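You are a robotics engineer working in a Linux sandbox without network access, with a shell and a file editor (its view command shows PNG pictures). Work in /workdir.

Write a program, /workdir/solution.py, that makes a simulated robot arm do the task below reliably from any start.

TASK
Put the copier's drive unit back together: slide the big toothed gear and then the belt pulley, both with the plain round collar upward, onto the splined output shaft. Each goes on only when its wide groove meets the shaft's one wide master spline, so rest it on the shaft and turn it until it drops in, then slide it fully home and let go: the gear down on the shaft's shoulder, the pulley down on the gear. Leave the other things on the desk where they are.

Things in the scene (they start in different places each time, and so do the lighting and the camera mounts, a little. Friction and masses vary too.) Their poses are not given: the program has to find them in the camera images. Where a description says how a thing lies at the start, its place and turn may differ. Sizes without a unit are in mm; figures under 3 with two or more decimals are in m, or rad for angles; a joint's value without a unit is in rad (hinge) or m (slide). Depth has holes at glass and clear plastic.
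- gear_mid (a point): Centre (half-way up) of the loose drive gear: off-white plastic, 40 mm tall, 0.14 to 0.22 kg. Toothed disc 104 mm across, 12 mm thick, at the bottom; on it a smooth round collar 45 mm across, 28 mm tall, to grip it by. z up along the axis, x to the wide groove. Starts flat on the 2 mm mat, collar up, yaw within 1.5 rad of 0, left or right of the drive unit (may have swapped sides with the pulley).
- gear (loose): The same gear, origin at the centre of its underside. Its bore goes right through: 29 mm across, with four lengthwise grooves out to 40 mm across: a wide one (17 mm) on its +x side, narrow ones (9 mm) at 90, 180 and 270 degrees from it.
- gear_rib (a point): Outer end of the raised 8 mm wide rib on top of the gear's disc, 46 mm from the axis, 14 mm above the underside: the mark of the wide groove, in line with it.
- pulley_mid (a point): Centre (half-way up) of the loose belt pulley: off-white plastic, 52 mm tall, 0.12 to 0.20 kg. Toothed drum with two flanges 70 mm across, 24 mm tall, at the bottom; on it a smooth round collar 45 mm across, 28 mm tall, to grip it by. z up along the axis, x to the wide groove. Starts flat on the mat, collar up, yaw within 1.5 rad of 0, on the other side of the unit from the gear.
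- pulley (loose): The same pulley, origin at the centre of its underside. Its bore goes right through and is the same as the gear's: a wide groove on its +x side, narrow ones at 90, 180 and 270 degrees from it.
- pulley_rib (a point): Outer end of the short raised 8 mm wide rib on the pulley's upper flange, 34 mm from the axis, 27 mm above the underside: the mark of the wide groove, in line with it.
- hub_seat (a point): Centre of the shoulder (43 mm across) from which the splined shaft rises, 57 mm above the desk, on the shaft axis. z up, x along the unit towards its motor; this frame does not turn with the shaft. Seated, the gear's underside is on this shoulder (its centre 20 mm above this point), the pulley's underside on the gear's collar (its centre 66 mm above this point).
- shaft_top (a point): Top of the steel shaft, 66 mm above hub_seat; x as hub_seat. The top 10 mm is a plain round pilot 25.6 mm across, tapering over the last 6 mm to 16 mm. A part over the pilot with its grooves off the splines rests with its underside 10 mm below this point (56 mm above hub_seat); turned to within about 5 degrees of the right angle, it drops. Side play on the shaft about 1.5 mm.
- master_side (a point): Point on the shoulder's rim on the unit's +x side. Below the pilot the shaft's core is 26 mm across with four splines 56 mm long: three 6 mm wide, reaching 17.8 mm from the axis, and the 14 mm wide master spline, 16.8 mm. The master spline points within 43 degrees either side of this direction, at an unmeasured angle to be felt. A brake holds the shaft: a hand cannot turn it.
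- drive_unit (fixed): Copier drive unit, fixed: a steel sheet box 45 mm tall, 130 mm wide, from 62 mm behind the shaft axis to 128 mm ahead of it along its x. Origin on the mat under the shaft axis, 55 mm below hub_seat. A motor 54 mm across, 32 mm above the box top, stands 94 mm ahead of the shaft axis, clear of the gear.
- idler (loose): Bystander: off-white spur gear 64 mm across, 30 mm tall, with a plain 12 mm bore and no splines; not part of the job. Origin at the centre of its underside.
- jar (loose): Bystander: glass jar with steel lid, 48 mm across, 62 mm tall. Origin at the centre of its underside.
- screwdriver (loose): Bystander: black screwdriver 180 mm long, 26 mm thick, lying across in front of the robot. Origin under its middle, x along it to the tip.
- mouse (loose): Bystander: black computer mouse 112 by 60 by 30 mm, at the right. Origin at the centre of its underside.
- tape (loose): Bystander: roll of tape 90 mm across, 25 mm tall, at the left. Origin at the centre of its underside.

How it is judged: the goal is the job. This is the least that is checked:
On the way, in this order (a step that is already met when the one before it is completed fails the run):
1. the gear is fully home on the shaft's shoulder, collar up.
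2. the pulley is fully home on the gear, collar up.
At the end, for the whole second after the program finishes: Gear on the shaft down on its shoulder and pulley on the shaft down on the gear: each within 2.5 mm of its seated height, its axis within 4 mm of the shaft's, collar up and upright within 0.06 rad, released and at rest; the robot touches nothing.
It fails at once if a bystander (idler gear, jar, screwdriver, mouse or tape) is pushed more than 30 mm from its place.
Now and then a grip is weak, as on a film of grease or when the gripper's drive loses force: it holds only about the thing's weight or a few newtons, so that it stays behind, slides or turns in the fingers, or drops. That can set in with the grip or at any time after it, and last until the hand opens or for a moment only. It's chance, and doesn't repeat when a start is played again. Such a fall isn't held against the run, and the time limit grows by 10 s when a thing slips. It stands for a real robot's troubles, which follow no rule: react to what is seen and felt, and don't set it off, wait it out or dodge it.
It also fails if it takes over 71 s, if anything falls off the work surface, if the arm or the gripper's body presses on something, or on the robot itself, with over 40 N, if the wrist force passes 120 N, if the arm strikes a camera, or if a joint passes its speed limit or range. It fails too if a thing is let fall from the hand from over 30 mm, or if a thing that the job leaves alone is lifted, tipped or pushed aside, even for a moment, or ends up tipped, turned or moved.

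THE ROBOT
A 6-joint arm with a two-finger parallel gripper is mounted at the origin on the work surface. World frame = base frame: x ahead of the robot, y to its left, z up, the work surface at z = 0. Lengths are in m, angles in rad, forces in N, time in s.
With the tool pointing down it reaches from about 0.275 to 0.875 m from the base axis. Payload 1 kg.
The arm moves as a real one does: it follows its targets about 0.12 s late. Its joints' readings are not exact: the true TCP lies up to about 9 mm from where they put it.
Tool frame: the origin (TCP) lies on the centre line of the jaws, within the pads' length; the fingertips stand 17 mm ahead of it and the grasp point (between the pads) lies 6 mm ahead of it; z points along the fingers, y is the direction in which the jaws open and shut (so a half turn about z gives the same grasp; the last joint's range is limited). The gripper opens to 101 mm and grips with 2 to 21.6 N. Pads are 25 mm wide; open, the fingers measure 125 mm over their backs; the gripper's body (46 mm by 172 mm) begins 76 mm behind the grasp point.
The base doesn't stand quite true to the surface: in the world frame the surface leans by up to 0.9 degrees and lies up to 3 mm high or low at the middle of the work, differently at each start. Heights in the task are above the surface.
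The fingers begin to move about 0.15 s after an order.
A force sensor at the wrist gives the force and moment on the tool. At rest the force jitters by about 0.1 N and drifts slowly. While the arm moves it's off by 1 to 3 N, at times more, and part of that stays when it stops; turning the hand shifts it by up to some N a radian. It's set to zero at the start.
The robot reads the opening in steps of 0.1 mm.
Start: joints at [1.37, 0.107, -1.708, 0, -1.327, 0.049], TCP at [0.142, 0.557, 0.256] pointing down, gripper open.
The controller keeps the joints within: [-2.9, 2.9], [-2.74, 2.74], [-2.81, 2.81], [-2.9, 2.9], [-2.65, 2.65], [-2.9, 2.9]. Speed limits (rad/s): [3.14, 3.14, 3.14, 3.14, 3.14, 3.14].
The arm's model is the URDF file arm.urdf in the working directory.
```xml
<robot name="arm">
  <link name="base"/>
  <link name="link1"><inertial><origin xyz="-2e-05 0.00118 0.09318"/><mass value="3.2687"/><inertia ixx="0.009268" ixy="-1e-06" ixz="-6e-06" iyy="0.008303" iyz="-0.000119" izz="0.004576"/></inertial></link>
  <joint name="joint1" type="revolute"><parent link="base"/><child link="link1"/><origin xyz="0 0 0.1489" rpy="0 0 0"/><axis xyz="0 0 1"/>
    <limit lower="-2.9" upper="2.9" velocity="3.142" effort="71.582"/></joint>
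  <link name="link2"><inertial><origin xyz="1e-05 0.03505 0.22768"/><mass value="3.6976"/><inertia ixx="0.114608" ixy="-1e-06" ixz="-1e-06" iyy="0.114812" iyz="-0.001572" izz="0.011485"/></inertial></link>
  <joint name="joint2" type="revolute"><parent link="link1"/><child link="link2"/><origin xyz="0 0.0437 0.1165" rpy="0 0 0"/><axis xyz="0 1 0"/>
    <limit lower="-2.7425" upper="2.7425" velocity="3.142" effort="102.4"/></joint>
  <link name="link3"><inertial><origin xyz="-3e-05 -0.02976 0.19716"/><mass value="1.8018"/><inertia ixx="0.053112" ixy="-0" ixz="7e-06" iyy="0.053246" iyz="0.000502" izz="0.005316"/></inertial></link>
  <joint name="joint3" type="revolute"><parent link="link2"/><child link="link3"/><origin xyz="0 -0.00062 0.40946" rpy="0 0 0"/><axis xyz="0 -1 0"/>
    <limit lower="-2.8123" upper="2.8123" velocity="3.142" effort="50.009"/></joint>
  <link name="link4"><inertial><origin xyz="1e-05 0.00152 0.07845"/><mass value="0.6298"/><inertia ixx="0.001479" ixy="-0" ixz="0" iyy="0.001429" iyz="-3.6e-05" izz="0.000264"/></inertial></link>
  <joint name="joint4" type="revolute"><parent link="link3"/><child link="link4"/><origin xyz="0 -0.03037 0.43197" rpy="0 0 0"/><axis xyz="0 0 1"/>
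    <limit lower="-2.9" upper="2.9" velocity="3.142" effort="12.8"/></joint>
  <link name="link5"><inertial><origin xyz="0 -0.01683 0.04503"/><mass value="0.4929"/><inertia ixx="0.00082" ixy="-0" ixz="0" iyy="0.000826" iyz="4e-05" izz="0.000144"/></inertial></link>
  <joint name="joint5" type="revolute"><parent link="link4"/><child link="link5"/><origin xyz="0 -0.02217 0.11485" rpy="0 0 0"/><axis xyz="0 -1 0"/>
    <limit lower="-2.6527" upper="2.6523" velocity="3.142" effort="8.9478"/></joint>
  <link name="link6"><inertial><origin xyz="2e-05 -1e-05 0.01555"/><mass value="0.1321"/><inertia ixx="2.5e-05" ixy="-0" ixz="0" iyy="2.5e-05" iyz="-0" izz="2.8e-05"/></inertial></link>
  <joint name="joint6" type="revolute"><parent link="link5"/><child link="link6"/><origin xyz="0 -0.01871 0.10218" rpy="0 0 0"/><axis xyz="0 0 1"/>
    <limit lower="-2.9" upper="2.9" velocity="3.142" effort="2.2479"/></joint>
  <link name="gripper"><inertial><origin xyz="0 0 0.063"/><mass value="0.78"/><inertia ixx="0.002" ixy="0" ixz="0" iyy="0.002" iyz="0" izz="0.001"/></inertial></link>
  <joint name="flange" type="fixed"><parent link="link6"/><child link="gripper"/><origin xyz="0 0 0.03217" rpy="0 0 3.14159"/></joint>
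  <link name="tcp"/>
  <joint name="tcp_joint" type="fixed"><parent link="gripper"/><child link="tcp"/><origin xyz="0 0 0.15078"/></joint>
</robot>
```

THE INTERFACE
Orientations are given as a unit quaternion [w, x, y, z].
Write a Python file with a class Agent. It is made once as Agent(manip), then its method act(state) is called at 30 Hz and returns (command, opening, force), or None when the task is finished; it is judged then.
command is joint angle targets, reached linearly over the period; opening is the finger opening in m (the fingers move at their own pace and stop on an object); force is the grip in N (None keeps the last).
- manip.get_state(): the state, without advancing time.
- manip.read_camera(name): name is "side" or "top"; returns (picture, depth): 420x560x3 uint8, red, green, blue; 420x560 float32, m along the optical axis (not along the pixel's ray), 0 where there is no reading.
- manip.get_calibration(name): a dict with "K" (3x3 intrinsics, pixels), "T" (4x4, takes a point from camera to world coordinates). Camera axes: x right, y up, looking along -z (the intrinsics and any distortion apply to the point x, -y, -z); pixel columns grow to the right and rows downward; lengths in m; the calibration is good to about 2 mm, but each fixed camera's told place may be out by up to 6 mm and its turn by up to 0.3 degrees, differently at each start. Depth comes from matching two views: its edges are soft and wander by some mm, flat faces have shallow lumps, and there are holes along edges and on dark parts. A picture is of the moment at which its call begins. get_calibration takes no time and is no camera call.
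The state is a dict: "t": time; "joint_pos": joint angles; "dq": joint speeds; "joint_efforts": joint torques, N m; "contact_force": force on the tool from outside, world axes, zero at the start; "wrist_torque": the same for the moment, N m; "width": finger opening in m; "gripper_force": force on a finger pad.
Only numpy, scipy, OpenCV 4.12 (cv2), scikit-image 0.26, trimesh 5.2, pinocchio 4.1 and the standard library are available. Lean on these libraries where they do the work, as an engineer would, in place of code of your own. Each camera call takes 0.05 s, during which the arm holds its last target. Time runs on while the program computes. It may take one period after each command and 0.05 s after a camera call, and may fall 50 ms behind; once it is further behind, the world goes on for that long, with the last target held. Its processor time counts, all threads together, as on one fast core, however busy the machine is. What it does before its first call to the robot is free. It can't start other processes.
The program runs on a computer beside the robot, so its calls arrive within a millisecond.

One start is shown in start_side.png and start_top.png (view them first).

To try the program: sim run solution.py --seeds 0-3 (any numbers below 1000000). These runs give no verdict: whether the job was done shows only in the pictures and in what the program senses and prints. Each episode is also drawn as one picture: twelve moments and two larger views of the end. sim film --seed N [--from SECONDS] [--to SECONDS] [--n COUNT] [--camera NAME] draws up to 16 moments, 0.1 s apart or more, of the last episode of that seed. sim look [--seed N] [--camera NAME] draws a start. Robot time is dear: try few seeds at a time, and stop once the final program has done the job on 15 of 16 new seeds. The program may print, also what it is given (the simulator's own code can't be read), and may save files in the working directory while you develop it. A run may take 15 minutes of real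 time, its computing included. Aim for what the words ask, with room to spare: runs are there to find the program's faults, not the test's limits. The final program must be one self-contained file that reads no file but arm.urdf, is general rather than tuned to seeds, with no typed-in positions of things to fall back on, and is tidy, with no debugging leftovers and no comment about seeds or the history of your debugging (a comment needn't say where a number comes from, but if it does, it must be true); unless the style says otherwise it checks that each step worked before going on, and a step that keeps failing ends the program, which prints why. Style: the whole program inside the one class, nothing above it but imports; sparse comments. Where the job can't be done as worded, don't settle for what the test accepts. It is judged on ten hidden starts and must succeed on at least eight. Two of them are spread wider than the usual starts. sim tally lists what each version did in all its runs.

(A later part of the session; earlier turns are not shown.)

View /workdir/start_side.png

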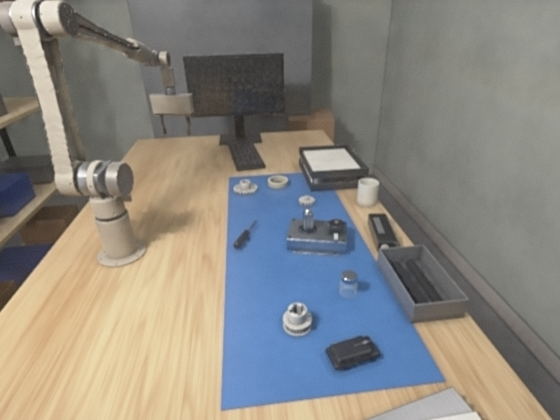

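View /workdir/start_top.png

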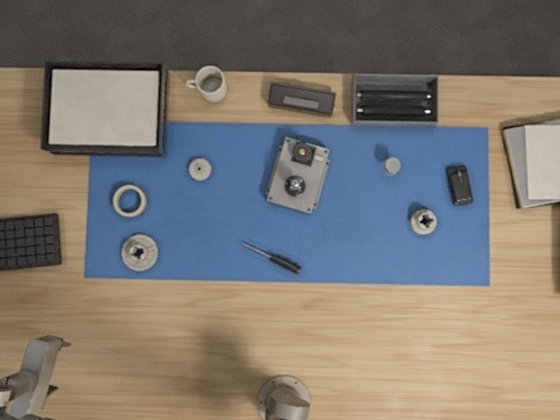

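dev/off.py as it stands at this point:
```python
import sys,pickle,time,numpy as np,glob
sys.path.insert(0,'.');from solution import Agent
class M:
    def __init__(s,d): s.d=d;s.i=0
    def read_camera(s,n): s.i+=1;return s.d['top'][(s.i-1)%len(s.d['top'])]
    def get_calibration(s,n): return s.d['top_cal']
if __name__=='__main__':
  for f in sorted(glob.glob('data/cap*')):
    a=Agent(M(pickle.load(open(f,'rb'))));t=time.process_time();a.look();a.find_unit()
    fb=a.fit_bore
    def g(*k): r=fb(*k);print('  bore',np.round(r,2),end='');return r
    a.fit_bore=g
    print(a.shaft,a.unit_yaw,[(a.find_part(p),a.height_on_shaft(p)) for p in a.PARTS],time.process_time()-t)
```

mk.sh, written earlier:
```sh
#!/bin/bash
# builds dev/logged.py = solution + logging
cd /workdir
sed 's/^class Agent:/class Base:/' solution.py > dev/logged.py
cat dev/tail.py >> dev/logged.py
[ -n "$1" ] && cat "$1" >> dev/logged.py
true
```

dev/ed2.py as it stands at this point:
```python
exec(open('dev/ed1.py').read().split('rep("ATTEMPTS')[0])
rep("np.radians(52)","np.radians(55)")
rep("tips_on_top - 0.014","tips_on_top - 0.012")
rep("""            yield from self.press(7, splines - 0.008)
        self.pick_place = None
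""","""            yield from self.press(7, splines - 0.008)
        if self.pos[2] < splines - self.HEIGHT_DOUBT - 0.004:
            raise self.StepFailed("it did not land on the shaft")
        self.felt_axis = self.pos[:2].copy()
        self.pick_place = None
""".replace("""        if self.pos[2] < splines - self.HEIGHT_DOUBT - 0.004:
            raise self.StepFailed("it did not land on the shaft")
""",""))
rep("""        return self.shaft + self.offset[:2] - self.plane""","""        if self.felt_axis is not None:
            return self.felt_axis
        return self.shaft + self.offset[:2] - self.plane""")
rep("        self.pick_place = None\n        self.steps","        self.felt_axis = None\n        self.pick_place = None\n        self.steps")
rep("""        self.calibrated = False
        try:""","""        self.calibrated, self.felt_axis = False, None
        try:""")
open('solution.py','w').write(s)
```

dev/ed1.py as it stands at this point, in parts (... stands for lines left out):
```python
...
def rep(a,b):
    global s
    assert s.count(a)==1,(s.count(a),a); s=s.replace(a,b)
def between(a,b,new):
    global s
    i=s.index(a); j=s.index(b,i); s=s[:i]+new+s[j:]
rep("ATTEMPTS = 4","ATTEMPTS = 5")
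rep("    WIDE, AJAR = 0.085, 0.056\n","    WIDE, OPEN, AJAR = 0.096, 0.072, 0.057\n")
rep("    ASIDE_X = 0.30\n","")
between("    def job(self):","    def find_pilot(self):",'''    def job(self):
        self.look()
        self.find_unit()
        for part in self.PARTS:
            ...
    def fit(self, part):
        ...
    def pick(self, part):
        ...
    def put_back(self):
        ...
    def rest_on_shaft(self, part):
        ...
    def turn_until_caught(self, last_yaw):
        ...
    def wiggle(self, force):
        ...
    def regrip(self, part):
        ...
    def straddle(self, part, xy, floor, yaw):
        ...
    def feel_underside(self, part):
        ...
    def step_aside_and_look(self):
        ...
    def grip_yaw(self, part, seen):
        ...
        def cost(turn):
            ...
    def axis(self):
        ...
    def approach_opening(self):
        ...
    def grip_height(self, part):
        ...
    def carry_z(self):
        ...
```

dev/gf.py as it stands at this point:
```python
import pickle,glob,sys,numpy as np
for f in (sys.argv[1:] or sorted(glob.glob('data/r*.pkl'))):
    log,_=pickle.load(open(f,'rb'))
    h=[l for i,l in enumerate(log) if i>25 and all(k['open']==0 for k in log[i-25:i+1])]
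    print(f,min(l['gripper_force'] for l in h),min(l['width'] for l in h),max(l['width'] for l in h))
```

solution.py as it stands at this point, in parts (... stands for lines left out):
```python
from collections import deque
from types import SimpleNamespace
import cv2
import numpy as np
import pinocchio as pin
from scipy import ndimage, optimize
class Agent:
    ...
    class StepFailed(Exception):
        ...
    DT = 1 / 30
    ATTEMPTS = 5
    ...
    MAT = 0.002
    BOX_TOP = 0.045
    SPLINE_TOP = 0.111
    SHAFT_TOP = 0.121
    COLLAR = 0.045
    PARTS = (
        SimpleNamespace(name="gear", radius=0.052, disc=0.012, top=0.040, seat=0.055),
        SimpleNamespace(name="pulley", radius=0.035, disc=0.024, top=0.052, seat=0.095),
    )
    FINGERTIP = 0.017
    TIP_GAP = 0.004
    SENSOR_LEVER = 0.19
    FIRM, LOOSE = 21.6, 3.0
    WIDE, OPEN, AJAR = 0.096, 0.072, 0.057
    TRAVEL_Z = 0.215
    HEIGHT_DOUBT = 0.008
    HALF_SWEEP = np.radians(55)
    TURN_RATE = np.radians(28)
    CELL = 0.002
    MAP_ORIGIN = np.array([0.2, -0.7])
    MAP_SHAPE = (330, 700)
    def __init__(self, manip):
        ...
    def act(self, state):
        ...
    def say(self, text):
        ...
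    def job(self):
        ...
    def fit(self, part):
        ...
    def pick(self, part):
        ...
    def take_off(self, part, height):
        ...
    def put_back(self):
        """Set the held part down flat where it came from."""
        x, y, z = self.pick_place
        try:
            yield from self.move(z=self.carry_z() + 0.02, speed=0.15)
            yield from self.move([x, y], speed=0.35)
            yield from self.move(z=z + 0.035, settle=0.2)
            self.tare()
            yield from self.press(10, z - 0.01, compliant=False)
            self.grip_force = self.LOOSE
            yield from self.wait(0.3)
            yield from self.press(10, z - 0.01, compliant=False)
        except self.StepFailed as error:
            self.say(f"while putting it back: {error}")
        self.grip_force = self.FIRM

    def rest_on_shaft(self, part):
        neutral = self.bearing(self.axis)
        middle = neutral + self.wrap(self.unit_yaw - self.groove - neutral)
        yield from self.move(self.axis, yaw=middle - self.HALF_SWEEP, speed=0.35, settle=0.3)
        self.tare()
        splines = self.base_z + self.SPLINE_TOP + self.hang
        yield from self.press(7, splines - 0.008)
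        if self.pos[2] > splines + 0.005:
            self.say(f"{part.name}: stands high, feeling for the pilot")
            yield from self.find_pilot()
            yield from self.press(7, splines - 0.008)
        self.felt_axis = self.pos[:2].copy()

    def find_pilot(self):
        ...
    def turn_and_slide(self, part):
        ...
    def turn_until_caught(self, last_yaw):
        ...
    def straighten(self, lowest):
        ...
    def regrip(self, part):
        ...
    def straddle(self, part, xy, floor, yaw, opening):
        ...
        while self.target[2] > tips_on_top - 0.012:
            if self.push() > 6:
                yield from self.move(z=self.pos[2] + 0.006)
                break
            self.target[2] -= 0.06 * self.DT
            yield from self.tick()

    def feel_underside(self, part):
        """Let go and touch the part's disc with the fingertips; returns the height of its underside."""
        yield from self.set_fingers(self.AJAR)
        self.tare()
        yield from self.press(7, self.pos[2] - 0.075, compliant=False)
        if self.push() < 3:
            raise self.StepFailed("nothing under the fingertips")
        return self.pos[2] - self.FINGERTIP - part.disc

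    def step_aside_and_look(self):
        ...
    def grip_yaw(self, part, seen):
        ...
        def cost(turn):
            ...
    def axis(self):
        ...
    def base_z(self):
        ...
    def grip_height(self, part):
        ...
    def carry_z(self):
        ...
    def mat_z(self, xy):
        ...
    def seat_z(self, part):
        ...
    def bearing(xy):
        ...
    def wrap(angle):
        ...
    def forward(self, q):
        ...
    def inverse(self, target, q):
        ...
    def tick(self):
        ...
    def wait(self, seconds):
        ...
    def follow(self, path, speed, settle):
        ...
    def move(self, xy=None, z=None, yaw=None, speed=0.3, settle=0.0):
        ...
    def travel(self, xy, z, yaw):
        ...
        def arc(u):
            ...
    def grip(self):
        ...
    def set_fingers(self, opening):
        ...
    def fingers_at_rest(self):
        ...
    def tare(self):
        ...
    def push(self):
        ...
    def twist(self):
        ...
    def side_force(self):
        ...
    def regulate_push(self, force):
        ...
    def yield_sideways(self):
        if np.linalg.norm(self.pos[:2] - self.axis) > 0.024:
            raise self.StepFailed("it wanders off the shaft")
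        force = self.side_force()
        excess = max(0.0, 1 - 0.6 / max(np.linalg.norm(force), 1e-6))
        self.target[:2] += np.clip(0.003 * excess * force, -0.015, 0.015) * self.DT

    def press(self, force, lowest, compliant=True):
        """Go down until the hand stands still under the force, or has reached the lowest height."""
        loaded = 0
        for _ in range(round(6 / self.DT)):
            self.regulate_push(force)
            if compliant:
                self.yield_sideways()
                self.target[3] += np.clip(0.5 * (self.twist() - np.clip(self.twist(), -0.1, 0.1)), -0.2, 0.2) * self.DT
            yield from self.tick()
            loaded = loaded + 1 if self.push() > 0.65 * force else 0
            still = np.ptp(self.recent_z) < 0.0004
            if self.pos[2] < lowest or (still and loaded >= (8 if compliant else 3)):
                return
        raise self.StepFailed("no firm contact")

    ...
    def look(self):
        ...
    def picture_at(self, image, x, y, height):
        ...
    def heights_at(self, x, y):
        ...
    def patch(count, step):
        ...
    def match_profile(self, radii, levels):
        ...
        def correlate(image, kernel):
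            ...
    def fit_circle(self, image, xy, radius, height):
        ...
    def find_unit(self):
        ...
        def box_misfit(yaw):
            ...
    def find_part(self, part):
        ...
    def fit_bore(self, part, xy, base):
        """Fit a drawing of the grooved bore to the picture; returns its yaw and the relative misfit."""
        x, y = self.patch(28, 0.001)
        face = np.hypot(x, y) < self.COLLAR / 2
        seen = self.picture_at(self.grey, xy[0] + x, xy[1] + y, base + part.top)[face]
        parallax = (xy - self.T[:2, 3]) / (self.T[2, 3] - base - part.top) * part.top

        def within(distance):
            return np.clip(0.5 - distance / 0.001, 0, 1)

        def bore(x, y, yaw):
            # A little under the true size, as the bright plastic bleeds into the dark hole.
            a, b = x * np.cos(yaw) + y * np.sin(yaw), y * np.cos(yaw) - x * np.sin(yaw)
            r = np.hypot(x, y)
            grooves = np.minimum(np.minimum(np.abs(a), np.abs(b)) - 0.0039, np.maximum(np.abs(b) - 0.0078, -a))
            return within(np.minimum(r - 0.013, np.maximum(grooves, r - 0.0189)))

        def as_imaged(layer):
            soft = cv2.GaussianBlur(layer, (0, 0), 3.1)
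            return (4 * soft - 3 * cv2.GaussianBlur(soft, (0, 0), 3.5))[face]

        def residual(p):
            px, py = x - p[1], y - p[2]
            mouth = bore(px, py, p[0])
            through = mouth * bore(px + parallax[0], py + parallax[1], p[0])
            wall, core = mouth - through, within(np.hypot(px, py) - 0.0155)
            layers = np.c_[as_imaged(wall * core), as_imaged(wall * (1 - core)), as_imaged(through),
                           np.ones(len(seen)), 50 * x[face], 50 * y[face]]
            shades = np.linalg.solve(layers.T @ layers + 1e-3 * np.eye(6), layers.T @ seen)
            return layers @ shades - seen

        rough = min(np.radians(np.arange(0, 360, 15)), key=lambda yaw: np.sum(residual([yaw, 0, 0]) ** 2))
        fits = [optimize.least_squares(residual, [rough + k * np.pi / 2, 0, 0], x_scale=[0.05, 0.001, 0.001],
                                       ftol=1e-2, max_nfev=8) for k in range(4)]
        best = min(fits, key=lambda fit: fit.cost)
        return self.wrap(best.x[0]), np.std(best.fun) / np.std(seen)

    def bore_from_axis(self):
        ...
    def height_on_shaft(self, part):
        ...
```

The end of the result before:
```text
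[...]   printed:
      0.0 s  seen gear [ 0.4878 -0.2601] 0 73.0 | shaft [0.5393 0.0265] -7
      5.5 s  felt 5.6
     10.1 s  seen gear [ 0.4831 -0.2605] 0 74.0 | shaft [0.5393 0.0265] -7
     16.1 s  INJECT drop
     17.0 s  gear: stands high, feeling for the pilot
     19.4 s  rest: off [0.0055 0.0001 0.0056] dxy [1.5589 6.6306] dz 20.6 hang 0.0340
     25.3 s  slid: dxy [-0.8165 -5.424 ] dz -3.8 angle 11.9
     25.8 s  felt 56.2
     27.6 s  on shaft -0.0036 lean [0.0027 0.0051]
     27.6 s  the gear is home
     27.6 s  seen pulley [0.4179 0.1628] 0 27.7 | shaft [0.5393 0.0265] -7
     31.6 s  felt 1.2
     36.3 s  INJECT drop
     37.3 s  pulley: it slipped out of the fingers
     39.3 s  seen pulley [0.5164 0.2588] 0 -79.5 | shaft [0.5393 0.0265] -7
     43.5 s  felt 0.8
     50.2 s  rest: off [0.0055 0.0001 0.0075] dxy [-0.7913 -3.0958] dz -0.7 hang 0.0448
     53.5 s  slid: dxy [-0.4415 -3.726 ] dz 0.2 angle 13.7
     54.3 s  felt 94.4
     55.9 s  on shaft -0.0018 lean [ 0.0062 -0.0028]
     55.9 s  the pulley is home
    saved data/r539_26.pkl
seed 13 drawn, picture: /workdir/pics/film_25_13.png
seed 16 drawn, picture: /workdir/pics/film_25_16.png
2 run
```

```bash
cd /workdir; cat > dev/inj6.py <<'E'
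L=Agent
class Agent(L):
    arm=False; did=False
    def rest_on_shaft(s,p):
        s.arm=not s.did
        yield from super().rest_on_shaft(p)
    def tick(s):
        yield from super().tick()
        if s.arm and np.linalg.norm(s.pos[:2]-s.axis)<0.003 and s.pos[2]<s.carry_z()-0.002:
            s.arm=False; s.did=True; s.holding=False; s.opening=0.056
            yield from s.wait(0.8)
            raise s.StepFailed('INJECTED drop')
E
dev/mk.sh dev/inj6.py; sim run dev/logged.py --seeds 13,16
```

```text
seed 13: ran (62.34 s, 0.44 s of it while the program computed)
  peaks (forces smoothed over 0.04 s; joint_speed as a share of its limit): {'wrist_N': 12.67, 'joint_speed': 0.7}
  printed:
      0.0 s  seen gear [ 0.4963 -0.2945] 0 -90.6 | shaft [ 0.6007 -0.0746] -14
      5.6 s  felt 3.9
     10.3 s  seen gear [ 0.5019 -0.2872] 0 -88.6 | shaft [ 0.6007 -0.0746] -14
     16.1 s  gear: INJECTED drop
     17.7 s  on shaft 0.0513 lean [ 0.0083 -0.0088]
     17.7 s  gear: lies askew on the shaft, taking it off
     27.0 s  seen gear [ 0.5006 -0.2863] 0 -61.2 | shaft [ 0.6007 -0.0746] -14
     31.2 s  felt 0.0
     37.8 s  rest: off [-0.005  -0.0077  0.0039] dxy [ 2.0509 -0.4241] dz -0.2 hang 0.0331
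     41.5 s  slid: dxy [ 1.1361 -0.4039] dz -0.3 angle -9.5
     42.3 s  felt 54.7
     44.2 s  on shaft -0.0038 lean [0.0009 0.0216]
     44.2 s  the gear is home
     44.2 s  seen pulley [0.481  0.2565] 0 46.9 | shaft [ 0.6007 -0.0746] -14
     48.5 s  felt -0.3
     55.6 s  rest: off [-0.005  -0.0077  0.0036] dxy [ 1.2537 -0.2633] dz 0.1 hang 0.0450
     58.3 s  slid: dxy [-1.3292  1.1943] dz 0.1 angle -6.9
     59.1 s  felt 95.1
     60.8 s  on shaft -0.0025 lean [0.0039 0.0002]
     60.8 s  the pulley is home
    saved data/r601_-75.pkl
seed 16: ran (29.32 s, 1.31 s of it while the program computed)
  peaks (forces smoothed over 0.04 s; joint_speed as a share of its limit): {'wrist_N': 7.71, 'joint_speed': 0.72}
  printed:
      0.0 s  seen gear [ 0.4878 -0.2601] 0 73.0 | shaft [0.5393 0.0265] -7
      5.5 s  felt 5.6
     10.1 s  seen gear [ 0.4832 -0.2604] 0 74.0 | shaft [0.5393 0.0265] -7
     16.8 s  gear: INJECTED drop
     18.3 s  gear: it is not seen standing collar up anywhere
     19.2 s  gear: it is not seen standing collar up anywhere
     20.2 s  gear: it is not seen standing collar up anywhere
     20.9 s  seen gear [0.408  0.2667] 0 -133.5 | shaft [0.5393 0.0265] -7
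     25.5 s  poor grip: 1 mm, 0 N
     25.5 s  gear: no firm grip on the collar
     27.9 s  giving up: the gear is not on after 5 attempts
    saved data/r539_26.pkl
seed 13 drawn, picture: /workdir/pics/film_27_13.png
seed 16 drawn, picture: /workdir/pics/film_27_16.png
2 run
```

```bash
cd /workdir; python3 -c "
import pickle,cv2,numpy as np
log,sh=pickle.load(open('data/r539_26.pkl','rb'))
r=[cv2.resize(sh[k]['top'][0][0][140:330,100:360,::-1],None,fx=2.3,fy=2.3,interpolation=2) for k in list(sh)[1:7]]
cv2.imwrite('pics/a.png',np.vstack([np.hstack(r[:3]),np.hstack(r[3:])]))"
```

View /workdir/pics/a.png

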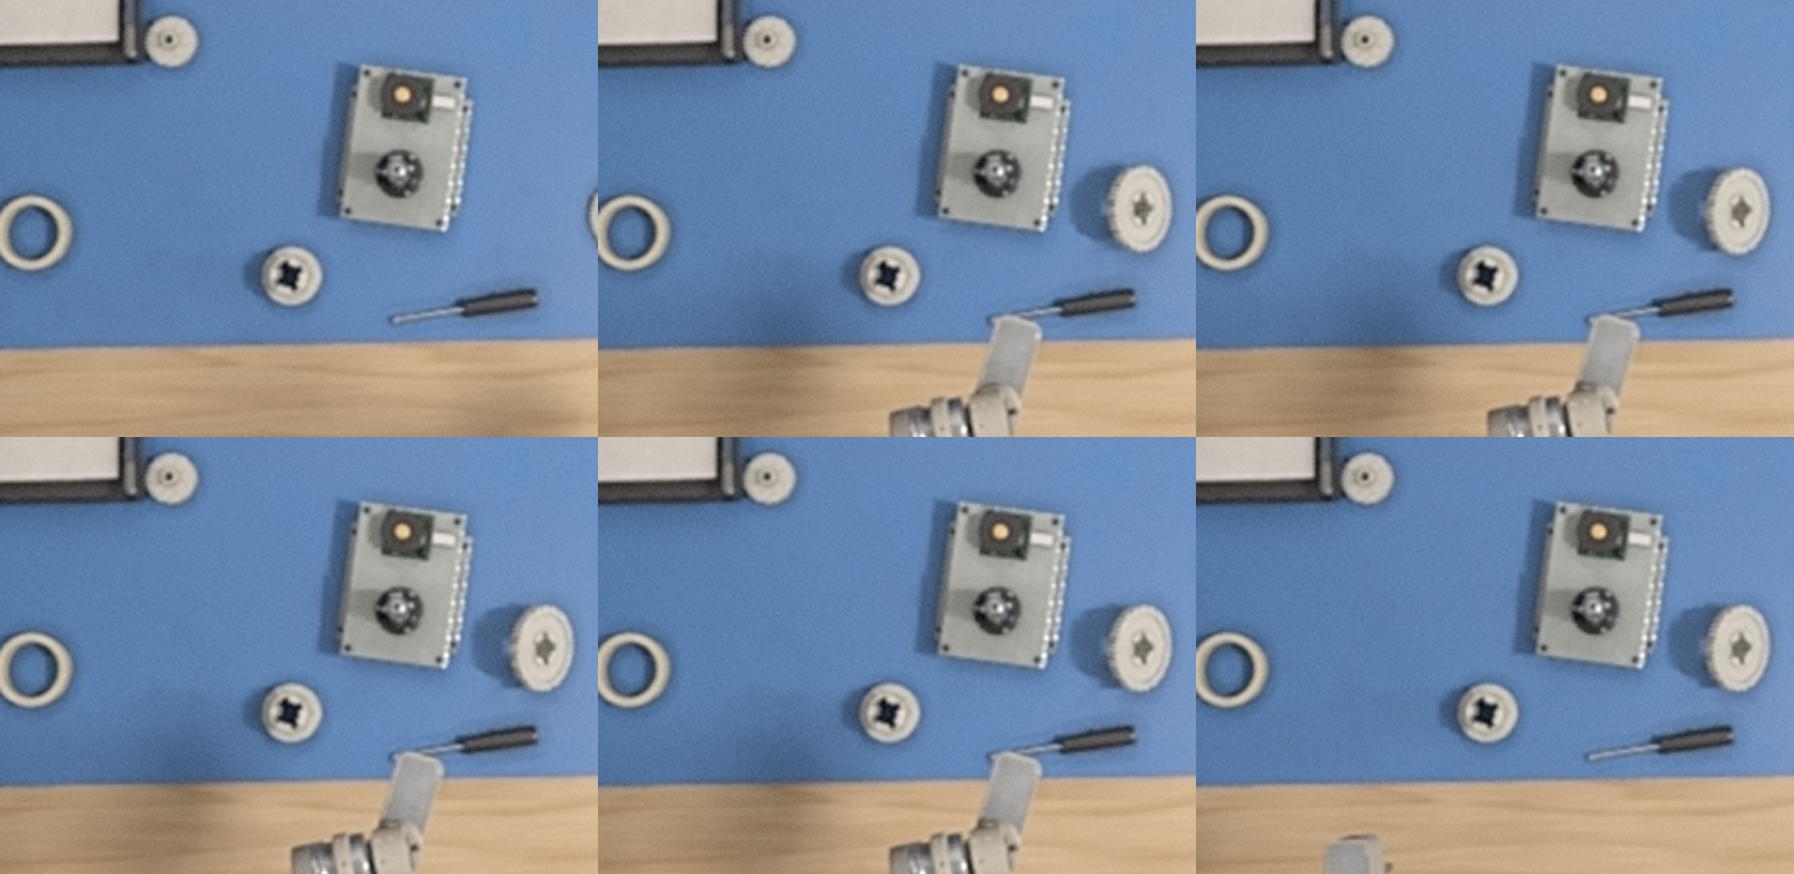

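```bash
cd /workdir; cat > dev/ed7.py <<'E'
exec(open('dev/ed1.py').read().split('rep("ATTEMPTS')[0])
rep("        parallax = (xy","        if np.std(seen) < 0.18 * np.mean(seen):\n            return 0.0, np.inf\n        parallax = (xy")
between("        self.tare()\n        while self.target[2] > tips_on_top","    def feel_underside",'''        self.tare()
        if (yield from self.lower(tips_on_top - 0.012)):
            yield from self.move(z=self.pos[2] + 0.005)

''')
rep("    def press(self",'''    def lower(self, z):
        """Go down briskly to z; true if something was touched on the way."""
        while self.target[2] > z:
            if self.push() > 6:
                self.target[2] = self.pos[2]
                return True
            self.target[2] -= 0.06 * self.DT
            yield from self.tick()
        return False

    def press(self''')
rep("""        splines = self.base_z + self.SPLINE_TOP + self.hang
""","""        splines = self.base_z + self.SPLINE_TOP + self.hang
        yield from self.lower(self.base_z + self.SHAFT_TOP + self.hang + 0.004)
""")
open('solution.py','w').write(s)
E
python3 dev/ed7.py; cat > dev/off2.py <<'E'
import sys;sys.path.insert(0,'dev')
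from off import *
import cv2
good=[];bad=[]
for f in sorted(glob.glob('data/r*.pkl')):
    log,sh=pickle.load(open(f,'rb'));K=list(sh);m=M(sh[K[0]]);a=Agent(m);a.look();a.find_unit()
    out=[]
    for k in (K[0],K[-1]):
        m.d=sh[k];a.look()
        for p in a.PARTS:
            rec=[]
            fb,fc=Agent.fit_bore,Agent.fit_circle
            def c(*x): r=fc(a,*x); rec.append([r[1]-p.radius,r[2]]); return r
            def b(*x):
                r=fb(a,*x); X,Y=a.patch(28,.001); sn=a.picture_at(a.grey,x[1][0]+X,x[1][1]+Y,x[2]+p.top)[np.hypot(X,Y)<.0225]
                rec[-1]+=[r[1],sn.std()/sn.mean()]; return r
            a.fit_circle,a.fit_bore=c,b
            try: r=a.find_part(p); out.append(f'{r.xy.round(2)}/{r.base:.3f}/{len(rec)}'); good.append(rec.pop())
            except a.StepFailed: out.append('none')
            bad+=[x for x in rec if len(x)>2]
    print(f,out)
g=np.array(good);print(g.min(0),g.max(0));print(np.array(bad).round(3))
E
python3 dev/off2.py
```

```bash
cd /workdir; sed -n 1,440p solution.py
```

```text
data/r497_52.pkl ['[ 0.5  -0.42]/0.000/1', '[0.46 0.25]/0.000/1', 'none', '[0.5  0.05]/0.087/13']
data/r511_-38.pkl ['[ 0.58 -0.35]/0.000/1', '[0.45 0.23]/0.000/1', 'none', '[ 0.51 -0.04]/0.087/11']
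data/r515_-142.pkl ['[0.43 0.4 ]/0.000/1', '[ 0.51 -0.36]/0.000/1', 'none', 'none']
data/r536_13.pkl ['[0.5  0.22]/0.000/1', '[ 0.45 -0.15]/0.000/1', 'none', 'none']
data/r539_-114.pkl ['[0.57 0.28]/0.000/1', '[ 0.55 -0.35]/0.000/1', 'none', '[ 0.54 -0.11]/0.089/5']
data/r539_26.pkl ['[ 0.49 -0.26]/0.000/1', '[0.42 0.16]/0.000/1', 'none', '[0.42 0.16]/0.000/1']
data/r548_-39.pkl ['[ 0.54 -0.4 ]/0.000/1', '[0.43 0.44]/0.000/1', 'none', 'none']
data/r558_-28.pkl ['[ 0.48 -0.23]/0.000/1', '[0.59 0.29]/0.000/1', 'none', 'none']
data/r571_11.pkl ['[ 0.52 -0.26]/0.000/1', '[0.53 0.22]/0.000/1', 'none', '[0.57 0.01]/0.089/9']
data/r601_-75.pkl ['[ 0.5  -0.29]/0.000/1', '[0.48 0.26]/0.000/1', 'none', '[ 0.6  -0.07]/0.085/15']
data/r607_7.pkl ['[ 0.59 -0.17]/0.000/1', '[0.49 0.25]/0.000/1', 'none', 'none']
data/r634_117.pkl ['[ 0.62 -0.3 ]/0.000/1', '[0.57 0.37]/0.000/1', 'none', 'none']
data/r649_-51.pkl ['[ 0.51 -0.28]/0.000/1', '[0.52 0.38]/0.000/1', 'none', 'none']
[-7.47456877e-04  7.91666667e-01  1.25632945e-01  3.25283140e-01] [0.00142766 1.         0.34642554 0.55065864]
[[-0.002  0.5      inf  0.009]
 [-0.003  0.972    inf  0.157]
 [-0.001  0.958    inf  0.157]
 [-0.002  0.472    inf  0.175]
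 [ 0.     0.472    inf  0.087]
 [ 0.     0.639  0.776  0.345]
 [-0.002  0.472  0.827  0.199]
 [-0.003  0.528  0.845  0.189]
 [-0.003  0.472    inf  0.137]
 [ 0.     0.458    inf  0.013]
 [ 0.001  0.486    inf  0.01 ]
 [-0.003  1.       inf  0.137]
 [-0.002  1.       inf  0.137]
 [-0.002  0.556  0.803  0.249]
 [-0.003  0.542    inf  0.088]
 [-0.001  0.528  0.746  0.206]
 [ 0.002  0.486  0.794  0.332]
 [-0.001  0.458    inf  0.015]
 [-0.001  0.528    inf  0.016]
 [-0.003  0.458    inf  0.007]
 [ 0.002  0.472    inf  0.007]
 [-0.003  1.       inf  0.138]
 [-0.001  1.       inf  0.138]
 [-0.003  0.583    inf  0.104]
 [-0.002  0.528  0.618  0.22 ]
 [-0.002  0.583  0.673  0.258]
 [-0.003  0.458  0.856  0.241]
 [-0.     0.5      inf  0.018]
 [-0.002  1.       inf  0.146]
 [-0.002  0.5      inf  0.121]
 [-0.003  0.556    inf  0.068]
 [ 0.002  0.472    inf  0.101]
 [-0.002  0.472    inf  0.013]
 [ 0.     0.514    inf  0.144]
 [-0.001  0.458    inf  0.011]
 [-0.003  1.       inf  0.144]
 [-0.002  1.       inf  0.144]
 [ 0.001  0.5      inf  0.017]
 [ 0.001  0.569    inf  0.017]
 [ 0.003  0.5      inf  0.009]
 [-0.003  0.472    inf  0.01 ]
 [-0.001  0.472    inf  0.01 ]
 [ 0.     0.458    inf  0.009]
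 [-0.002  1.       inf  0.158]
 [-0.002  0.472  0.796  0.193]
 [ 0.001  0.458  0.704  0.348]
 [-0.002  0.458  0.557  0.195]
 [-0.     0.528    inf  0.156]
 [-0.002  0.486    inf  0.092]
 [-0.002  0.486  0.763  0.401]
 [-0.002  0.514    inf  0.006]
 [-0.001  0.486    inf  0.006]
 [-0.003  0.986    inf  0.139]
 [-0.001  1.       inf  0.139]
 [-0.002  0.472    inf  0.14 ]
 [-0.     0.472    inf  0.093]
 [-0.002  0.472  0.744  0.292]
 [-0.002  0.5    0.663  0.254]
 [ 0.001  0.486  0.701  0.207]
 [ 0.001  0.514    inf  0.14 ]
 [ 0.003  0.458    inf  0.009]
 [ 0.003  0.458    inf  0.01 ]
 [-0.003  1.       inf  0.14 ]
 [-0.001  1.       inf  0.14 ]
 [-0.003  0.528  0.756  0.247]
 [-0.     0.472  0.665  0.248]
 [-0.002  0.514  0.761  0.196]
 [-0.003  1.       inf  0.145]
 [-0.002  0.986    inf  0.145]
 [-0.002  0.486    inf  0.097]
 [-0.001  0.528    inf  0.078]
 [-0.003  0.5    0.764  0.281]
 [ 0.001  0.5    0.68   0.236]
 [-0.003  0.458    inf  0.026]
 [-0.     0.472    inf  0.119]
 [-0.003  0.986    inf  0.136]
 [-0.002  1.       inf  0.136]
 [-0.003  0.472    inf  0.095]
 [-0.003  0.486    inf  0.162]
 [-0.001  0.472  0.65   0.184]
 [-0.002  0.528    inf  0.014]
 [ 0.003  0.472    inf  0.014]
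 [-0.002  0.542    inf  0.162]
 [ 0.002  0.472    inf  0.023]
 [-0.003  0.972    inf  0.163]
 [-0.002  1.       inf  0.163]
 [-0.002  0.5      inf  0.082]
 [ 0.001  0.556    inf  0.16 ]
 [ 0.003  0.486    inf  0.01 ]
 [-0.002  0.944    inf  0.171]
 [ 0.     0.528    inf  0.11 ]
 [-0.001  0.583  0.851  0.284]
 [-0.002  0.458  0.81   0.261]]
```

```text
from collections import deque
from types import SimpleNamespace

import cv2
import numpy as np
import pinocchio as pin
from scipy import ndimage, optimize


class Agent:
    """Fits the gear and then the pulley on the splined shaft.

    The top camera finds things, the fingertips measure heights, and the wrist
    sensor guides the fitting. Steps are generators that yield once per period.
    """

    class StepFailed(Exception):
        pass

    DT = 1 / 30
    ATTEMPTS = 5

    # Heights are above the mat; a part's disc and top are above its underside.
    MAT = 0.002
    BOX_TOP = 0.045
    SPLINE_TOP = 0.111
    SHAFT_TOP = 0.121
    COLLAR = 0.045
    PARTS = (
        SimpleNamespace(name="gear", radius=0.052, disc=0.012, top=0.040, seat=0.055),
        SimpleNamespace(name="pulley", radius=0.035, disc=0.024, top=0.052, seat=0.095),
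    )

    FINGERTIP = 0.017
    TIP_GAP = 0.004
    SENSOR_LEVER = 0.19
    FIRM, LOOSE = 21.6, 3.0
    WIDE, OPEN, AJAR = 0.096, 0.072, 0.057
    TRAVEL_Z = 0.215
    HEIGHT_DOUBT = 0.008
    HALF_SWEEP = np.radians(55)
    TURN_RATE = np.radians(28)

    CELL = 0.002
    MAP_ORIGIN = np.array([0.2, -0.7])
    MAP_SHAPE = (330, 700)

    def __init__(self, manip):
        self.manip = manip
        self.model = pin.buildModelFromUrdf("arm.urdf")
        self.data = self.model.createData()
        self.tcp = self.model.getFrameId("tcp")
        self.target = None
        self.opening = self.WIDE
        self.grip_force = self.FIRM
        self.holding = False
        self.recent_z = deque(maxlen=7)
        self.plane = None
        self.offset = np.zeros(3)  # arm coordinates minus camera coordinates
        self.calibrated = False
        self.felt_axis = None
        self.felt_base = None
        self.pick_place = None
        self.steps = self.job()

    def act(self, state):
        self.state = state
        pose = self.forward(state["joint_pos"])
        self.pos = pose.translation
        heading = np.arctan2(pose.rotation[1, 0], pose.rotation[0, 0])
        if self.target is None:
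            self.q = np.array(state["joint_pos"])
            self.target = np.r_[self.pos, heading]
        self.yaw = self.target[3] + self.wrap(heading - self.target[3])
        self.recent_z.append(self.pos[2])
        try:
            next(self.steps)
        except StopIteration:
            return None
        except self.StepFailed as error:
            self.say(f"giving up: {error}")
            return None
        self.q = self.inverse(self.target, self.q)
        return self.q, self.opening, self.grip_force

    def say(self, text):
        print(f"{self.state['t']:5.1f} s  {text}")

    # ---- The job ----

    def job(self):
        self.look()
        self.find_unit()
        for part in self.PARTS:
            for _ in range(self.ATTEMPTS):
                try:
                    yield from self.fit(part)
                    break
                except self.StepFailed as error:
                    self.say(f"{part.name}: {error}")
                    if self.holding and self.pick_place is not None:
                        yield from self.put_back()
                    yield from self.step_aside_and_look()
            else:
                raise self.StepFailed(f"the {part.name} is not on after {self.ATTEMPTS} attempts")
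            self.say(f"the {part.name} is home")

    def fit(self, part):
        height = self.height_on_shaft(part)
        if height is not None and height < part.seat + self.HEIGHT_DOUBT:
            yield from self.straddle(part, self.axis, self.seat_z(part), self.bearing(self.axis), self.OPEN)
        else:
            if height is not None:
                yield from self.take_off(part, height)
            yield from self.pick(part)
            yield from self.rest_on_shaft(part)
            yield from self.turn_and_slide(part)
        regrips = 0
        while (gap := (yield from self.feel_underside(part)) - self.seat_z(part)) > self.HEIGHT_DOUBT:
            if regrips == 3:
                raise self.StepFailed("it does not go home")
            regrips += 1
            self.say(f"{part.name}: still {gap * 1000:.0f} mm high, taking a new grip")
            yield from self.regrip(part)
            yield from self.turn_and_slide(part)
        if gap < -self.HEIGHT_DOUBT:
            raise self.StepFailed("it is not felt on the shaft")
        self.felt_base = self.base_z + gap
        yield from self.step_aside_and_look()
        if self.height_on_shaft(part) is None:
            raise self.StepFailed("it is not seen on the shaft")

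    def pick(self, part):
        """Centre the part in the hand with two crossed grips and lift it."""
        seen = self.find_part(part)
        xy = seen.xy + self.offset[:2]
        yaw = self.grip_yaw(part, seen)
        floor = self.mat_z(xy) + seen.base
        crossed = yaw + np.copysign(np.pi / 2, self.bearing(xy) - yaw)
        opening = self.OPEN if self.calibrated else self.WIDE
        yield from self.straddle(part, xy, floor, crossed, opening)
        yield from self.grip()
        felt = yield from self.feel_underside(part)
        if abs(felt - floor) > 0.018:
            raise self.StepFailed("its disc is not where it was seen")
        if seen.base == 0:
            self.offset[2] += felt - floor

        # The open fingers swing round at the top of the collar, above any low neighbour.
        self.opening = self.OPEN
        yield from self.move(z=felt + part.top + self.FINGERTIP - 0.008)
        self.opening = opening
        yield from self.move(yaw=yaw)
        yield from self.set_fingers(self.AJAR)
        z = felt + self.grip_height(part)
        yield from self.move(z=z)
        yield from self.grip()

        if not self.calibrated:
            # The part now stands where the jaws put it: seeing it there ties camera to arm.
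            xy = self.pos[:2].copy()
            yield from self.step_aside_and_look()
            seen = self.find_part(part)
            if np.linalg.norm(xy - seen.xy) > 0.03:
                raise self.StepFailed("it did not stay where it was centred")
            self.offset[:2] = xy - seen.xy
            self.calibrated = True
            self.opening = self.OPEN
            yield from self.travel(xy, z, yaw)
            yield from self.grip()

        self.hang = self.pos[2] - felt
        self.groove = self.wrap(seen.yaw - self.yaw)
        self.pick_place = self.pos.copy()
        yield from self.move(z=self.carry_z())

    def take_off(self, part, height):
        """Return to the mat a part that was left high, and maybe cocked, on the shaft."""
        if self.pick_place is None:
            raise self.StepFailed("something is in the way on the shaft")
        self.say(f"{part.name}: lies askew on the shaft, taking it off")
        lean = self.bore_from_axis()
        neutral = self.bearing(self.axis)
        yaw = neutral + self.wrap(2 * (self.bearing(lean) - neutral)) / 2
        yield from self.straddle(part, self.axis + 0.65 * lean, self.base_z + height - 0.008, yaw, self.OPEN)
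        yield from self.grip()
        yield from self.put_back()
        yield from self.step_aside_and_look()

    def put_back(self):
        """Set the held part down flat where it came from."""
        x, y, z = self.pick_place
        try:
            yield from self.move(z=self.carry_z() + 0.02, speed=0.15)
            yield from self.move([x, y], speed=0.35)
            yield from self.move(z=z + 0.035, settle=0.2)
            self.tare()
            yield from self.press(10, z - 0.01, compliant=False)
            self.grip_force = self.LOOSE
            yield from self.wait(0.3)
            yield from self.press(10, z - 0.01, compliant=False)
        except self.StepFailed as error:
            self.say(f"while putting it back: {error}")
        self.grip_force = self.FIRM

    def rest_on_shaft(self, part):
        neutral = self.bearing(self.axis)
        middle = neutral + self.wrap(self.unit_yaw - self.groove - neutral)
        yield from self.move(self.axis, yaw=middle - self.HALF_SWEEP, speed=0.35, settle=0.3)
        self.tare()
        splines = self.base_z + self.SPLINE_TOP + self.hang
        yield from self.lower(self.base_z + self.SHAFT_TOP + self.hang + 0.004)
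        yield from self.press(7, splines - 0.008)
        if self.pos[2] > splines + 0.005:
            self.say(f"{part.name}: stands high, feeling for the pilot")
            yield from self.find_pilot()
            yield from self.press(7, splines - 0.008)
        self.felt_axis = self.pos[:2].copy()

    def find_pilot(self):
        """Slide in a spiral until the bore sinks over the pilot or is caught by it."""
        centre, level, angle = self.target[:2].copy(), self.pos[2], 0.0
        while level - self.pos[2] < 0.003 and np.linalg.norm(self.side_force()) < 6:
            radius = 0.008 * angle / (2 * np.pi)
            if radius > 0.02:
                self.calibrated, self.felt_axis = False, None
                raise self.StepFailed("the pilot was not found")
            self.target[:2] = centre + radius * np.array([np.cos(angle), np.sin(angle)])
            angle += 0.025 * self.DT / max(radius, 0.004)
            self.regulate_push(6)
            yield from self.tick()
        self.target[:2] = self.pos[:2]

    def turn_and_slide(self, part):
        """Turn the resting part until it drops in, then push it down as far as it goes."""
        last_yaw = self.target[3] + 2 * self.HALF_SWEEP
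        dropped = self.base_z + self.SPLINE_TOP + self.hang - 0.009
        stalls = 0
        while self.pos[2] > dropped:
            if not (yield from self.turn_until_caught(last_yaw)):
                return
            blocked = self.twist() < -0.3
            self.target[3] = self.yaw
            yield from self.press(10, dropped)
            if blocked and self.pos[2] > dropped:
                yield from self.straighten(dropped)
            stalls += 1
            if self.pos[2] > dropped and (blocked or stalls == 6):
                raise self.StepFailed("it catches on the splines")
        seated = self.seat_z(part) + self.hang
        for force in (12, 18, 24):
            yield from self.press(force, seated - 0.012)
            if self.pos[2] < seated + self.HEIGHT_DOUBT:
                return
            yield from self.straighten(seated)
        if self.pos[2] > seated + 0.025:
            raise self.StepFailed("it jams on the splines")

    def turn_until_caught(self, last_yaw):
        """Turn under a light push; true once the part sinks or resists the turn."""
        level = self.pos[2]
        while level - self.pos[2] < 0.0015 and self.twist() > -0.35:
            if self.target[3] >= last_yaw:
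                yield from self.wait(0.3)
                return level - self.pos[2] > 0.0015
            self.target[3] += self.TURN_RATE * self.DT
            self.yield_sideways()
            self.regulate_push(8)
            yield from self.tick()
        return True

    def straighten(self, lowest):
        """Rock and press with a loose grip, so that a cocked part can square itself in the fingers."""
        self.grip_force = self.LOOSE
        try:
            for phase in np.linspace(0, 4 * np.pi, 20, endpoint=False):
                self.target += [0.0006 * np.cos(phase), 0.0006 * np.sin(phase), 0, 0.015 * np.cos(phase)]
                self.regulate_push(12)
                yield from self.tick()
            yield from self.press(12, lowest)
        finally:
            self.grip_force = self.FIRM

    def regrip(self, part):
        """With the fingertips on a part that rests on the shaft, unwind the wrist and grip it again."""
        self.opening = self.OPEN
        yield from self.move(self.pos[:2], self.pos[2] + self.TIP_GAP + 0.001)
        yield from self.move(yaw=self.bearing(self.axis) - self.HALF_SWEEP, settle=0.2)
        self.tare()
        yield from self.grip()
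        self.hang = self.grip_height(part)
        yield from self.press(7, self.pos[2] - 0.012)

    def straddle(self, part, xy, floor, yaw, opening):
        """Lower the open fingers about half-way down the collar."""
        tips_on_top = floor + part.top + self.FINGERTIP
        self.opening = opening
        yield from self.travel(xy, tips_on_top + 0.015, yaw)
        self.tare()
        if (yield from self.lower(tips_on_top - 0.012)):
            yield from self.move(z=self.pos[2] + 0.005)

    def feel_underside(self, part):
        """Let go and touch the part's disc with the fingertips; returns the height of its underside."""
        yield from self.set_fingers(self.AJAR)
        self.tare()
        yield from self.press(7, self.pos[2] - 0.075, compliant=False)
        if self.push() < 3:
            raise self.StepFailed("nothing under the fingertips")
        return self.pos[2] - self.FINGERTIP - part.disc

    def step_aside_and_look(self):
        if self.opening < self.AJAR:
            yield from self.set_fingers(self.AJAR)
        self.opening = max(self.opening, self.OPEN)
        y = self.target[1]
        x = np.sqrt(max(0.30 ** 2 - y ** 2, 0.22 ** 2))
        yield from self.travel([x, y], self.TRAVEL_Z, self.target[3])
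        self.look()

    def grip_yaw(self, part, seen):
        """A hand yaw between the grooves, with room for the fingers and for the wrist."""
        here, there = self.bearing(seen.xy), self.bearing(self.shaft)
        across, along = np.meshgrid(np.linspace(-0.02, 0.02, 9), np.linspace(part.radius + 0.01, 0.075, 9))
        across, along = np.r_[across, across], np.r_[along, -along]

        def cost(turn):
            # The first, crossed grip comes down with its jaws along this yaw.
            c, s = np.cos(seen.yaw + turn), np.sin(seen.yaw + turn)
            beside = self.heights_at(seen.xy[0] + c * along - s * across, seen.xy[1] + s * along + c * across)
            crowding = np.mean(beside > seen.base + 0.015)
            wrist = max(abs(self.wrap(seen.yaw + turn - here)),
                        abs(self.wrap(self.unit_yaw + turn - there)) + self.HALF_SWEEP)
            return wrist > 2.65, 20 * crowding + wrist

        turn = min(np.radians([45, 135, 225, 315]), key=cost)
        return here + self.wrap(seen.yaw + turn - here)

    @property
    def axis(self):
        """Where the arm finds the top of the shaft, which leans with the desk."""
        if self.felt_axis is not None:
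            return self.felt_axis
        return self.shaft + self.offset[:2] - self.plane[:2] * (self.SHAFT_TOP - self.BOX_TOP)

    @property
    def base_z(self):
        """The arm's z for the mat under the shaft."""
        return self.mat_z(self.axis) if self.felt_base is None else self.felt_base

    def grip_height(self, part):
        return part.disc + self.TIP_GAP + self.FINGERTIP

    def carry_z(self):
        return self.base_z + self.SHAFT_TOP + self.hang + 0.025

    def mat_z(self, xy):
        return self.MAT + self.plane[:2] @ (xy - self.mat_middle) + self.offset[2]

    def seat_z(self, part):
        return self.base_z + part.seat

    @staticmethod
    def bearing(xy):
        return np.arctan2(xy[1], xy[0])

    @staticmethod
    def wrap(angle):
        return (angle + np.pi) % (2 * np.pi) - np.pi

    # ---- Motion and touch ----

    def forward(self, q):
        pin.framesForwardKinematics(self.model, self.data, np.asarray(q))
        return self.data.oMf[self.tcp].copy()

    def inverse(self, target, q):
        """Joint angles near q for the tool pointing down at (x, y, z, yaw)."""
        rotation = pin.rpy.rpyToMatrix(np.pi, 0, target[3])
        for _ in range(15):
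            pose = self.forward(q)
            error = np.r_[target[:3] - pose.translation, pin.log3(rotation @ pose.rotation.T)]
            if np.linalg.norm(error) < 1e-6:
                break
            jacobian = pin.computeFrameJacobian(self.model, self.data, q, self.tcp, pin.LOCAL_WORLD_ALIGNED)
            q = q + np.linalg.lstsq(jacobian, error, rcond=1e-3)[0]
        return np.clip(q, self.model.lowerPositionLimit + 0.03, self.model.upperPositionLimit - 0.03)

    def tick(self):
        """Let one period pass, watching that a held part is still squarely in the fingers."""
        yield
        if self.holding and self.state["width"] < self.held_width - 0.002:
            self.holding = False
            self.target[2] = max(self.target[2], self.pos[2])
            yield from self.fingers_at_rest()
            self.held_width = self.state["width"]
            self.holding = self.held_width > self.COLLAR - 0.008
            raise self.StepFailed("it slipped to the fingertips" if self.holding else "it slipped out of the fingers")

    def wait(self, seconds):
        for _ in range(round(seconds / self.DT)):
            yield from self.tick()

    def follow(self, path, speed, settle):
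        """Run along path(0..1), easing in and out, within the speed and the joints' limits."""
        points = np.array([path(u) for u in np.linspace(0, 1, 21)])
        joints = [self.q]
        for point in points[1:]:
            joints.append(self.inverse(point, joints[-1]))
        length = np.linalg.norm(np.diff(points[:, :3], axis=0), axis=1).sum()
        swing = 20 * np.abs(np.diff(joints, axis=0)).max()
        duration = max(np.pi / 2 * length / speed, np.pi / 2 * swing / 2.3, 1.7 * np.sqrt(length), 0.15)
        for u in np.linspace(0, np.pi, int(duration / self.DT) + 2)[1:]:
            self.target = path((1 - np.cos(u)) / 2)
            yield from self.tick()
        yield from self.wait(settle)

    def move(self, xy=None, z=None, yaw=None, speed=0.3, settle=0.0):
        start, goal = self.target.copy(), self.target.copy()
        for index, value in ((slice(0, 2), xy), (2, z), (3, yaw)):
            if value is not None:
                goal[index] = value
        yield from self.follow(lambda u: start + u * (goal - start), speed, settle)

    def travel(self, xy, z, yaw):
        """Move the empty hand up, round the base above everything on the desk, and down."""
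        clear = max(self.TRAVEL_Z, z)
        if self.target[2] < clear - 0.001:
            yield from self.move(z=clear, speed=0.5)
        start = np.r_[np.hypot(*self.target[:2]), self.bearing(self.target), self.target[2:]]
        goal = np.r_[np.hypot(*xy), self.bearing(xy), clear, yaw]

        def arc(u):
            radius, angle, *rest = start + u * (goal - start)
            return np.r_[radius * np.cos(angle), radius * np.sin(angle), rest]

        yield from self.follow(arc, speed=0.75, settle=0)
        yield from self.move(z=z, speed=0.5, settle=0.15)

    def grip(self):
```

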